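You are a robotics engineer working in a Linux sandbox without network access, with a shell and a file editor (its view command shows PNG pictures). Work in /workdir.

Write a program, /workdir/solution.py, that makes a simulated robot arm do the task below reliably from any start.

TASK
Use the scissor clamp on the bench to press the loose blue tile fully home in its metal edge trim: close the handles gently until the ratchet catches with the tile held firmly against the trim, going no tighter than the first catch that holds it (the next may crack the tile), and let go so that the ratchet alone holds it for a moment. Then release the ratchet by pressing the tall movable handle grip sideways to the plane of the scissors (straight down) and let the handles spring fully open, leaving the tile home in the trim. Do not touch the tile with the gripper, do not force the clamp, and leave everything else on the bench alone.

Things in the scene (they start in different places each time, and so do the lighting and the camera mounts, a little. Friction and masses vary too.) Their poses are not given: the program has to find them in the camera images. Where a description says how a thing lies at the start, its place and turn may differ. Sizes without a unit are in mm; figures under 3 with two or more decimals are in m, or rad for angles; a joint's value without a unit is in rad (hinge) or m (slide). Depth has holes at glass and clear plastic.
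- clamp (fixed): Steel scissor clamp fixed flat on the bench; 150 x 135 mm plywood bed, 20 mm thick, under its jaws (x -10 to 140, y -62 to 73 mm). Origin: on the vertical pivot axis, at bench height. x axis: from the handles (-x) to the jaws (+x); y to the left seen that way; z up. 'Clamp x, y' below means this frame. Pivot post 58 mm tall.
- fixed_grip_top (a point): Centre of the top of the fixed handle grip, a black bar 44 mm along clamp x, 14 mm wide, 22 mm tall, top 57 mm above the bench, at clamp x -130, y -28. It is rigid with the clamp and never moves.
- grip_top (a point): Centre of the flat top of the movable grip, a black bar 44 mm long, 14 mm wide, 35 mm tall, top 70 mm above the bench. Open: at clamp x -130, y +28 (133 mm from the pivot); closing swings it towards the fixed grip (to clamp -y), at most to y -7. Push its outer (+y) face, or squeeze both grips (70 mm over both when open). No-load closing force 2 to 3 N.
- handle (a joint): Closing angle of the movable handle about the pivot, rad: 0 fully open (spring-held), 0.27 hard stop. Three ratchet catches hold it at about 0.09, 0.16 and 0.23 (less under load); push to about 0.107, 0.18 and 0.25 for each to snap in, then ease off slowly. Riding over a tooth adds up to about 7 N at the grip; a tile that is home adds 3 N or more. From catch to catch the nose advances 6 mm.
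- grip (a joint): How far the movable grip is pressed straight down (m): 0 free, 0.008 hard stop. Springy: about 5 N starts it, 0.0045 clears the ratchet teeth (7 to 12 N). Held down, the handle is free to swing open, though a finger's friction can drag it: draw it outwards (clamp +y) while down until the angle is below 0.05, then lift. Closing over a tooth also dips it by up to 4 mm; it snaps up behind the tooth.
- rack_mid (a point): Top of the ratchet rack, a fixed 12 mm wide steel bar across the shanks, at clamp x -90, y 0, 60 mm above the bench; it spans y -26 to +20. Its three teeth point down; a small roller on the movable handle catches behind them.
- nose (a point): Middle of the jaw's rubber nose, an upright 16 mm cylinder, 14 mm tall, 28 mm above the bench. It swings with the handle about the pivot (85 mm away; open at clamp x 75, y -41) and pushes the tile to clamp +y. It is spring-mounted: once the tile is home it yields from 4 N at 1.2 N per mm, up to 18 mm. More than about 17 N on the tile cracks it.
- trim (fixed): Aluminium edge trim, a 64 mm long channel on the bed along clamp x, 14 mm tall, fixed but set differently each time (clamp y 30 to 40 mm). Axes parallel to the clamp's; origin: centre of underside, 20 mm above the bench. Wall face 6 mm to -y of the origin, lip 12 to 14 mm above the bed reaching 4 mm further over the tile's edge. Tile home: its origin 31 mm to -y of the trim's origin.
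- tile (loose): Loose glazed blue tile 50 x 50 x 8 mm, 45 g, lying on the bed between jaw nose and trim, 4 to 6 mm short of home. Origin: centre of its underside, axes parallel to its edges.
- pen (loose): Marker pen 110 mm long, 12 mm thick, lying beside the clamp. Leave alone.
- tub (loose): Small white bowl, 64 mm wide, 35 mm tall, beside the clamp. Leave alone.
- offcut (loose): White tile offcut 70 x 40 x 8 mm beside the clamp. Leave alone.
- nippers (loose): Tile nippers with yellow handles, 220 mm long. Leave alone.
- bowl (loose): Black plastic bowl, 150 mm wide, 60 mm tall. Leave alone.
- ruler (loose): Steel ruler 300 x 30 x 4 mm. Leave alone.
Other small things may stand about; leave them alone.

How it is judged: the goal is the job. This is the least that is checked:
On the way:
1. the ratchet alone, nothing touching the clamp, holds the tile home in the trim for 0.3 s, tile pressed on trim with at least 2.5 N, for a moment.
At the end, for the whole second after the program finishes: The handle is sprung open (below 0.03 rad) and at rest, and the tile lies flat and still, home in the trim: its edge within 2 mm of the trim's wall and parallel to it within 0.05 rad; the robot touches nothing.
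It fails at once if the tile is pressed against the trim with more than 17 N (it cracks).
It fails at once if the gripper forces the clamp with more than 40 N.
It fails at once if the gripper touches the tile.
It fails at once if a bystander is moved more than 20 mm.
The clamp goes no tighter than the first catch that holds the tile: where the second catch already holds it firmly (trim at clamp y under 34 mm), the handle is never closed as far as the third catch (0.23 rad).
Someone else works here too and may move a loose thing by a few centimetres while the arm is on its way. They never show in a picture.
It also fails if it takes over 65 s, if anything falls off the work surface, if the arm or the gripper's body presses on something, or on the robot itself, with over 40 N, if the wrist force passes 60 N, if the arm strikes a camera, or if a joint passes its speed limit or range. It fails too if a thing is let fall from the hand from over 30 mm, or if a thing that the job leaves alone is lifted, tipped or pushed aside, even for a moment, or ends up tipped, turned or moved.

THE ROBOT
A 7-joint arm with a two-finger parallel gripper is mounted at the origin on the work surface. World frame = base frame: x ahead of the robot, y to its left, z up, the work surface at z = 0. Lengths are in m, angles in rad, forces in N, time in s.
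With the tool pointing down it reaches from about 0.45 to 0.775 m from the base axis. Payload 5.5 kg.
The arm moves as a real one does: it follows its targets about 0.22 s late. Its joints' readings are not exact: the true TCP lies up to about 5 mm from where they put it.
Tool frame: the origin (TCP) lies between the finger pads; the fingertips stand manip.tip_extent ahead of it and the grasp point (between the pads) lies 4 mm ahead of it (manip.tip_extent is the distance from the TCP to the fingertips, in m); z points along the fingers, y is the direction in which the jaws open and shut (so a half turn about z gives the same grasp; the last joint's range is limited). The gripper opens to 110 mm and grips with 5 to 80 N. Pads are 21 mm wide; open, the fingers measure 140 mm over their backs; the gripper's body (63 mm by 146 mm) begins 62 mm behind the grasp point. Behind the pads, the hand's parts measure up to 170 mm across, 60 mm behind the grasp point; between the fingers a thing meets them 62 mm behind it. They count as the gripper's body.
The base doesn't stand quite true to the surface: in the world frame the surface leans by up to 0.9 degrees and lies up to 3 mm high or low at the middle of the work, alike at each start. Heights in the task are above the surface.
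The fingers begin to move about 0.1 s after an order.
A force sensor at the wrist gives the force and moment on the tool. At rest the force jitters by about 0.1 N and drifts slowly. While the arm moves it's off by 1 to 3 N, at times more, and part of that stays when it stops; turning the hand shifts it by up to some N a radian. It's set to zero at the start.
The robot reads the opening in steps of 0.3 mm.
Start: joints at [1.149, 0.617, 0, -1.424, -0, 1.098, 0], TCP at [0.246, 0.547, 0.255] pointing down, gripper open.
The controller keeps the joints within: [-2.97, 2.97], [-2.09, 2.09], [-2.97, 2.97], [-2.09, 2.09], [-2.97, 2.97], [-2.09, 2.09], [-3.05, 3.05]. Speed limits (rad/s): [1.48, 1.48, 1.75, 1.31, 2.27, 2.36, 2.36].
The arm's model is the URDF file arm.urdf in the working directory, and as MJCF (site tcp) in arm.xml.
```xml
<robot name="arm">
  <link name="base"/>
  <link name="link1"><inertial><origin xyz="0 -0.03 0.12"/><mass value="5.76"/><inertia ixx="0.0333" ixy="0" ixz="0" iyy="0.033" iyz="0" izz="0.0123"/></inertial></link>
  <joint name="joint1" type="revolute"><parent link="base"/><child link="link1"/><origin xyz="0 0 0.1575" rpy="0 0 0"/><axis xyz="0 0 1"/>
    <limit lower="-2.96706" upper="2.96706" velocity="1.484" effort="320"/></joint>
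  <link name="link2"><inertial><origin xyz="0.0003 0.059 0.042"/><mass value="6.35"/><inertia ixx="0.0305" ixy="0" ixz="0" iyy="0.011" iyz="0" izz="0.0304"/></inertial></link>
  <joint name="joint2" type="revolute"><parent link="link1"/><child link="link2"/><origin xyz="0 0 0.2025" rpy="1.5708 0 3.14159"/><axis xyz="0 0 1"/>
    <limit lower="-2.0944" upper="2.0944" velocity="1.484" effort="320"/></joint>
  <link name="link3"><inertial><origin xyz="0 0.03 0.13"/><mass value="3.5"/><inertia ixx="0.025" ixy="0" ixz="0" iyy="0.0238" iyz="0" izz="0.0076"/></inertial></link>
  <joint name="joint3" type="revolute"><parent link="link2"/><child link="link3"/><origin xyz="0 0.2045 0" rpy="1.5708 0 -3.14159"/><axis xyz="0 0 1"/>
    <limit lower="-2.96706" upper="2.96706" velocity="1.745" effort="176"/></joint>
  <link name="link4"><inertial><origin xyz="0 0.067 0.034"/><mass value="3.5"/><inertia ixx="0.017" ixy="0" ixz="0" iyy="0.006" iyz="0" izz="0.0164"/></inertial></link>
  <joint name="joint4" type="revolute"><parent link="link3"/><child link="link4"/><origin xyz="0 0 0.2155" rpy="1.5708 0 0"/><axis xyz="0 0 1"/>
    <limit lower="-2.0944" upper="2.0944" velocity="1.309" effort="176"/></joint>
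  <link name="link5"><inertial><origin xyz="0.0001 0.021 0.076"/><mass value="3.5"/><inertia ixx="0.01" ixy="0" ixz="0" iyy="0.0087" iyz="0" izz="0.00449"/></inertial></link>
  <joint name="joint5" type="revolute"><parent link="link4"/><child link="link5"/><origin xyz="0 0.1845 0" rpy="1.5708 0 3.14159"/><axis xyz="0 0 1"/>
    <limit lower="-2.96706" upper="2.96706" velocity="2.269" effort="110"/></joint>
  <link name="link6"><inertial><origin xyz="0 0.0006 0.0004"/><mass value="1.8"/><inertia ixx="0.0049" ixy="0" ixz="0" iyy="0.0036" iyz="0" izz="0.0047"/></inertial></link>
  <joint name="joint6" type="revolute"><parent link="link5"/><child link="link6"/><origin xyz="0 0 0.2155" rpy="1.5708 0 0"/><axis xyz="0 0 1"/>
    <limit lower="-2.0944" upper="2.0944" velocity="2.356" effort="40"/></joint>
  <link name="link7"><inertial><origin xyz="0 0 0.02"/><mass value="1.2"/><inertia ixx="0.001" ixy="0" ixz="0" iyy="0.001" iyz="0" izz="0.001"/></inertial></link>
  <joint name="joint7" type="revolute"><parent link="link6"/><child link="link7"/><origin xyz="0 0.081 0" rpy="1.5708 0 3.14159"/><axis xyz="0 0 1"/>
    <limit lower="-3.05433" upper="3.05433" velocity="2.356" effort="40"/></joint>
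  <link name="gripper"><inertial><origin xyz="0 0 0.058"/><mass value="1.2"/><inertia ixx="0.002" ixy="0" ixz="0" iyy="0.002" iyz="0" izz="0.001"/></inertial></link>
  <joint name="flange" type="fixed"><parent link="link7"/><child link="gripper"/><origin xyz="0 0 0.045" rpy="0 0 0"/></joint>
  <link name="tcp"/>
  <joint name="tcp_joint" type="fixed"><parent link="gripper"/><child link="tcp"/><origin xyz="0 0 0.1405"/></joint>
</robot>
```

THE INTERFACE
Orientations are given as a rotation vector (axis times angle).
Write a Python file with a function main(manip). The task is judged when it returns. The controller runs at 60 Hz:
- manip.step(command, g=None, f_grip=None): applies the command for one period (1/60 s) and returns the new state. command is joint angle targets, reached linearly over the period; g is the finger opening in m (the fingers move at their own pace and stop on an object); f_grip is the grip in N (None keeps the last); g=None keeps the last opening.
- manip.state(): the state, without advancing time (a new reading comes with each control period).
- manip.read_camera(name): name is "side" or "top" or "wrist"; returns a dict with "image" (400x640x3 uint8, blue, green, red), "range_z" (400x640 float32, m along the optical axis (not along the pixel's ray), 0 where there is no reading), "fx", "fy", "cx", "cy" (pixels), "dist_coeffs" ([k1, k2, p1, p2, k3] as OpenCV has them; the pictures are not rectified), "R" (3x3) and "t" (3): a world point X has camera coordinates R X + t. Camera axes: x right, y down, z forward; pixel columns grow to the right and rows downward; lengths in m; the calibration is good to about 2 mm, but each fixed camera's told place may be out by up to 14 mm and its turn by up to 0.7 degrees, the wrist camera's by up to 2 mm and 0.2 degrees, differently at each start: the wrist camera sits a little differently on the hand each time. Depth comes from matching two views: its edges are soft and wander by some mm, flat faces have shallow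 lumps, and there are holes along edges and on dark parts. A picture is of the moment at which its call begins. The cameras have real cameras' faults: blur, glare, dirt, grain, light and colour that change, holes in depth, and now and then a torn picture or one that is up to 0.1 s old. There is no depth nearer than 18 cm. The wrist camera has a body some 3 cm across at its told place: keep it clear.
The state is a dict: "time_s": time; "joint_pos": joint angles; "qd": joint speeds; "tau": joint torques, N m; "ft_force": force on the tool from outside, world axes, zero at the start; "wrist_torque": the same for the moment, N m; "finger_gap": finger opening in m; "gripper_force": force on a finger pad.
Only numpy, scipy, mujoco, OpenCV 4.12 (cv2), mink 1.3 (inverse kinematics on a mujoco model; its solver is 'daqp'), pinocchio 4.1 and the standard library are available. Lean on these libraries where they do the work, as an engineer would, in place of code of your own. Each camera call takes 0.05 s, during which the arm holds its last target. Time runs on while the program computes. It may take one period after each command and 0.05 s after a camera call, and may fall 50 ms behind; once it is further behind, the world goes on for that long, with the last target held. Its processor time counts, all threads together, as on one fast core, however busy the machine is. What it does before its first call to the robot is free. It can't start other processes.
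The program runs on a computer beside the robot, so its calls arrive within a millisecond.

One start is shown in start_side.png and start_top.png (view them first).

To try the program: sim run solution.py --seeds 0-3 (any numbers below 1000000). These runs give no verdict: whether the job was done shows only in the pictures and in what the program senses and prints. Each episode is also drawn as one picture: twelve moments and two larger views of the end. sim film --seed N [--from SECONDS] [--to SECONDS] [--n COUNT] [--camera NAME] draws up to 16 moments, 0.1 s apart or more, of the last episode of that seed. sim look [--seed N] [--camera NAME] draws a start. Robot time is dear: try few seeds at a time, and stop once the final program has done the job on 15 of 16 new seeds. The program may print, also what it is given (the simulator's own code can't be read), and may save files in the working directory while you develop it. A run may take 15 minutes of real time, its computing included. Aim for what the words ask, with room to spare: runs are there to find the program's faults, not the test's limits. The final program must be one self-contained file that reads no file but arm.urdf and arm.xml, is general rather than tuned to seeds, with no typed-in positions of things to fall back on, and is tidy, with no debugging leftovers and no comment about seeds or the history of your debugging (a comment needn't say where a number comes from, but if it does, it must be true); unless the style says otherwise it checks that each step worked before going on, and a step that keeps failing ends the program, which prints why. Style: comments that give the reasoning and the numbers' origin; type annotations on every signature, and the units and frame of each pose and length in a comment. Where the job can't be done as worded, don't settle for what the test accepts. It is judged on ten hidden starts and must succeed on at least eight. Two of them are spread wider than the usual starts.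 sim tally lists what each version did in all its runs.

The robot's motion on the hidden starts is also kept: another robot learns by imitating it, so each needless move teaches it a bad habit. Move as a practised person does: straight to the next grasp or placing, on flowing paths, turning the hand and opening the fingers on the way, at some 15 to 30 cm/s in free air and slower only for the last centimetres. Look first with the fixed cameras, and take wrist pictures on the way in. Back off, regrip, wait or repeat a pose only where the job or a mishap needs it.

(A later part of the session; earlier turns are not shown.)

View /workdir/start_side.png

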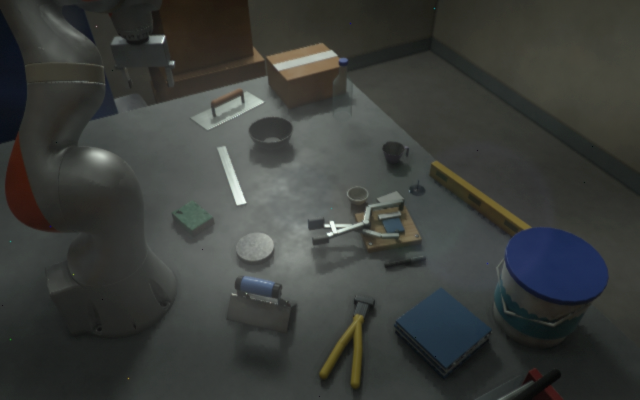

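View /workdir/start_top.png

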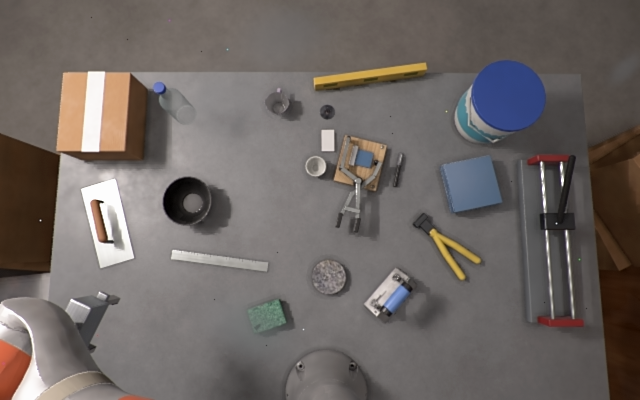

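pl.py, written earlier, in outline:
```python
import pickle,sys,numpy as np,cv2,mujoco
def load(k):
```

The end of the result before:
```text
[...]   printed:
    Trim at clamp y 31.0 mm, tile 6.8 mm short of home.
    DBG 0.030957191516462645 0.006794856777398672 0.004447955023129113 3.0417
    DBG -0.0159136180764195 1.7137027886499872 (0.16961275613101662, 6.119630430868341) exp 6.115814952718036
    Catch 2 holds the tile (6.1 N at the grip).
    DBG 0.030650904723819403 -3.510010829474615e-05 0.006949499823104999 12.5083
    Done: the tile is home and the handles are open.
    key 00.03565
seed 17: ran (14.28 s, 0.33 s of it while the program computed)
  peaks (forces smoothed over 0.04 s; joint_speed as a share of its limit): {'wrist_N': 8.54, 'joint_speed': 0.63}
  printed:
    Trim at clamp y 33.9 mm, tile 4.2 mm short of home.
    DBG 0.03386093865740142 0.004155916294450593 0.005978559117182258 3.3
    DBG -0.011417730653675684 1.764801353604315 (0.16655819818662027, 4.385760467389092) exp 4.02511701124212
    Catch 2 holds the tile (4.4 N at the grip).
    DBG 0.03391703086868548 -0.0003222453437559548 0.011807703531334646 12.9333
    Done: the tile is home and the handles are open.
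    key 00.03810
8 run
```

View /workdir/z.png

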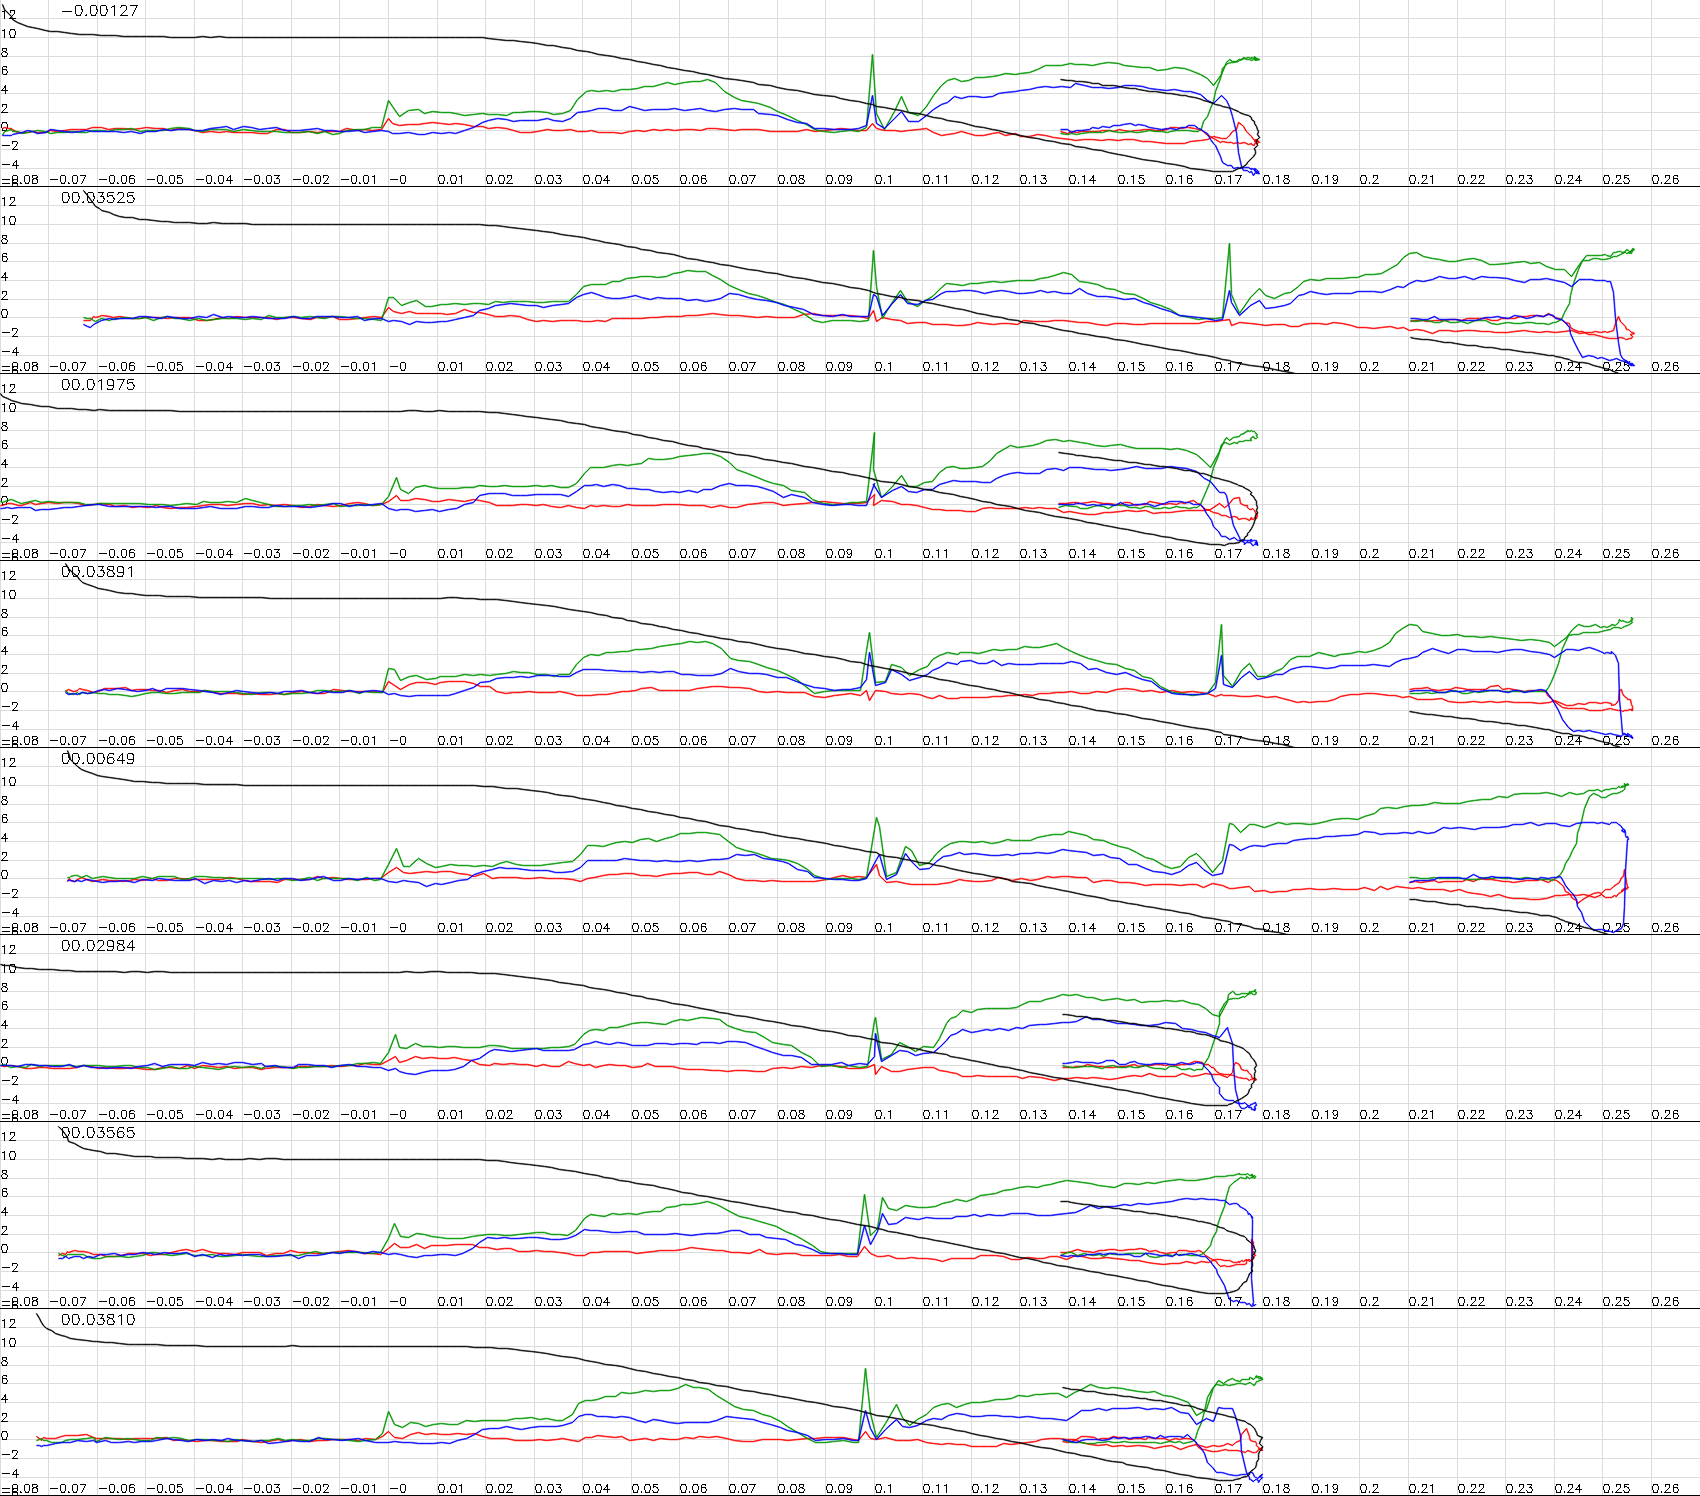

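```bash
cd /workdir; cat > v7.py <<'E'
import pl,sys,numpy as np,cv2,solution as S
o=[];v=[]
for k in sys.argv[1:]:
    A,P=pl.load(k);W=[p for p in P if p[0]=='wrist'];print(k,[(n[0],round(t,2)) for n,t,p in P],A['origin'][-1].round(3),'minz',A['tip'][:,2].min().round(4))
    o.append(np.vstack([W[i][2]['image'][:230,210:430] for i in(0,-1)]))
    w=np.einsum('nij,nj->ni',A['axes'],A['tip'])+A['origin'];v.append((A['t'][1:],np.linalg.norm(np.diff(w,axis=0),axis=1)/np.diff(A['t']),A['F'][1:]))
im=np.hstack(o[:8]);cv2.imwrite('z.png',np.vstack([im]+[pl.plot(t,[s*100,F[:,1]*2,F[:,2]*2],(0,14),(-10,55),1,10,'cm/s, 2Fy, 2Fz',W=im.shape[1],H=230) for t,s,F in v[:5]]))
E
python v7.py $(grep key log1.txt | awk '{print $2}')
cat > v8.py <<'E'
import numpy as np,solution as S
class M:
    tip_extent=.017
    def __init__(s): s.q=np.array([1.149,.617,0,-1.424,0,1.098,0]);s.Q=[]
    def state(s): return dict(joint_pos=s.q,ft_force=np.zeros(3))
    def step(s,q,*a): s.q=q.copy();s.Q.append(s.q);return s.state()
for x,y,a in[(.53,0,0),(.55,-.2,-.7),(.55,-.2,.7),(.55,.2,.7),(.68,.2,-.7),(.7,-.2,.7),(.6,0,1.2),(.6,0,-1.2)]:
    arm=S.Arm();m=M();arm.attach(m,S.Frame.on_bench(x,y,a,np.zeros(3)));T=.6+np.linalg.norm(arm.goal[:3]-[-.05,.01,.22])/.3
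    arm.stroke(S.LOOK,T);arm.run(T);e1=arm.pose_of(arm.target)-arm.goal
    arm.stroke({**S.PUSH,S.Z:.22},.95);arm.stroke({S.Z:.06},1.25);arm.run(1.3);e2=arm.pose_of(arm.target)-arm.goal
    Q=np.array(m.Q);print(x,y,a,e1[:5].round(3),e2[:5].round(3),(abs(np.diff(Q,axis=0))*60/[1.48,1.48,1.75,1.31,2.27,2.36,2.36]).max().round(2),abs(Q).max(0).round(2))
E
python v8.py
```

View /workdir/z.png

```text
-0.00127 [('t', 0.0), ('w', 3.51), ('w', 3.62), ('w', 13.03), ('w', 13.14)] [ 0.599 -0.187  0.005] minz 0.0456
00.03525 [('t', 0.0), ('w', 2.73), ('w', 2.85), ('w', 13.1), ('w', 13.22)] [ 0.618 -0.043  0.003] minz 0.038
00.01975 [('t', 0.0), ('w', 2.6), ('w', 2.72), ('w', 12.3), ('w', 12.42)] [0.608 0.131 0.002] minz 0.0457
00.03891 [('t', 0.0), ('w', 2.71), ('w', 2.83), ('w', 13.18), ('w', 13.29)] [0.613 0.093 0.003] minz 0.038
00.00649 [('t', 0.0), ('w', 2.96), ('w', 3.08), ('w', 13.38), ('w', 13.49)] [ 0.577 -0.015  0.003] minz 0.0378
00.02984 [('t', 0.0), ('w', 2.27), ('w', 2.38), ('w', 12.08), ('w', 12.2)] [0.581 0.1   0.003] minz 0.0458
00.03565 [('t', 0.0), ('w', 2.92), ('w', 3.04), ('w', 12.39), ('w', 12.51)] [ 0.636 -0.059  0.004] minz 0.0457
00.03810 [('t', 0.0), ('w', 3.18), ('w', 3.3), ('w', 12.82), ('w', 12.93)] [ 0.626 -0.083  0.006] minz 0.0456
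0.53 0 0 [-0.  0.  0.  0. -0.] [-0.001 -0.     0.    -0.001 -0.1  ] 0.65 [1.15 0.62 0.   2.06 0.06 1.1  0.17]
0.55 -0.2 -0.7 [-0.  0.  0.  0.  0.] [-0. -0. -0.  0. -0.] 0.7 [1.15 0.69 0.   2.06 0.15 1.1  0.58]
0.55 -0.2 0.7 [-0. -0. -0. -0. -0.] [-0.  0.  0.  0. -0.] 0.75 [1.15 0.7  0.06 2.06 0.35 1.1  1.58]
0.55 0.2 0.7 [-0. -0. -0. -0. -0.] [-0.  0.  0.  0. -0.] 0.58 [1.15 0.64 0.   2.02 0.25 1.1  0.74]
0.68 0.2 -0.7 [-0. -0.  0.  0. -0.] [-0. -0. -0. -0. -0.] 0.44 [1.15 1.04 0.   1.58 0.29 1.1  1.23]
0.7 -0.2 0.7 [ 0. -0. -0. -0.  0.] [-0.  0. -0.  0. -0.] 0.73 [1.15 0.89 0.   1.92 0.3  1.1  1.39]
0.6 0 1.2 [ 0.  0. -0. -0. -0.] [-0.  0. -0. -0. -0.] 0.72 [1.15 0.74 0.   1.91 0.33 1.1  1.71]
0.6 0 -1.2 [-0. -0.  0.  0. -0.] [-0. -0. -0. -0. -0.] 0.49 [1.15 0.9  0.   1.82 0.33 1.1  1.49]
```

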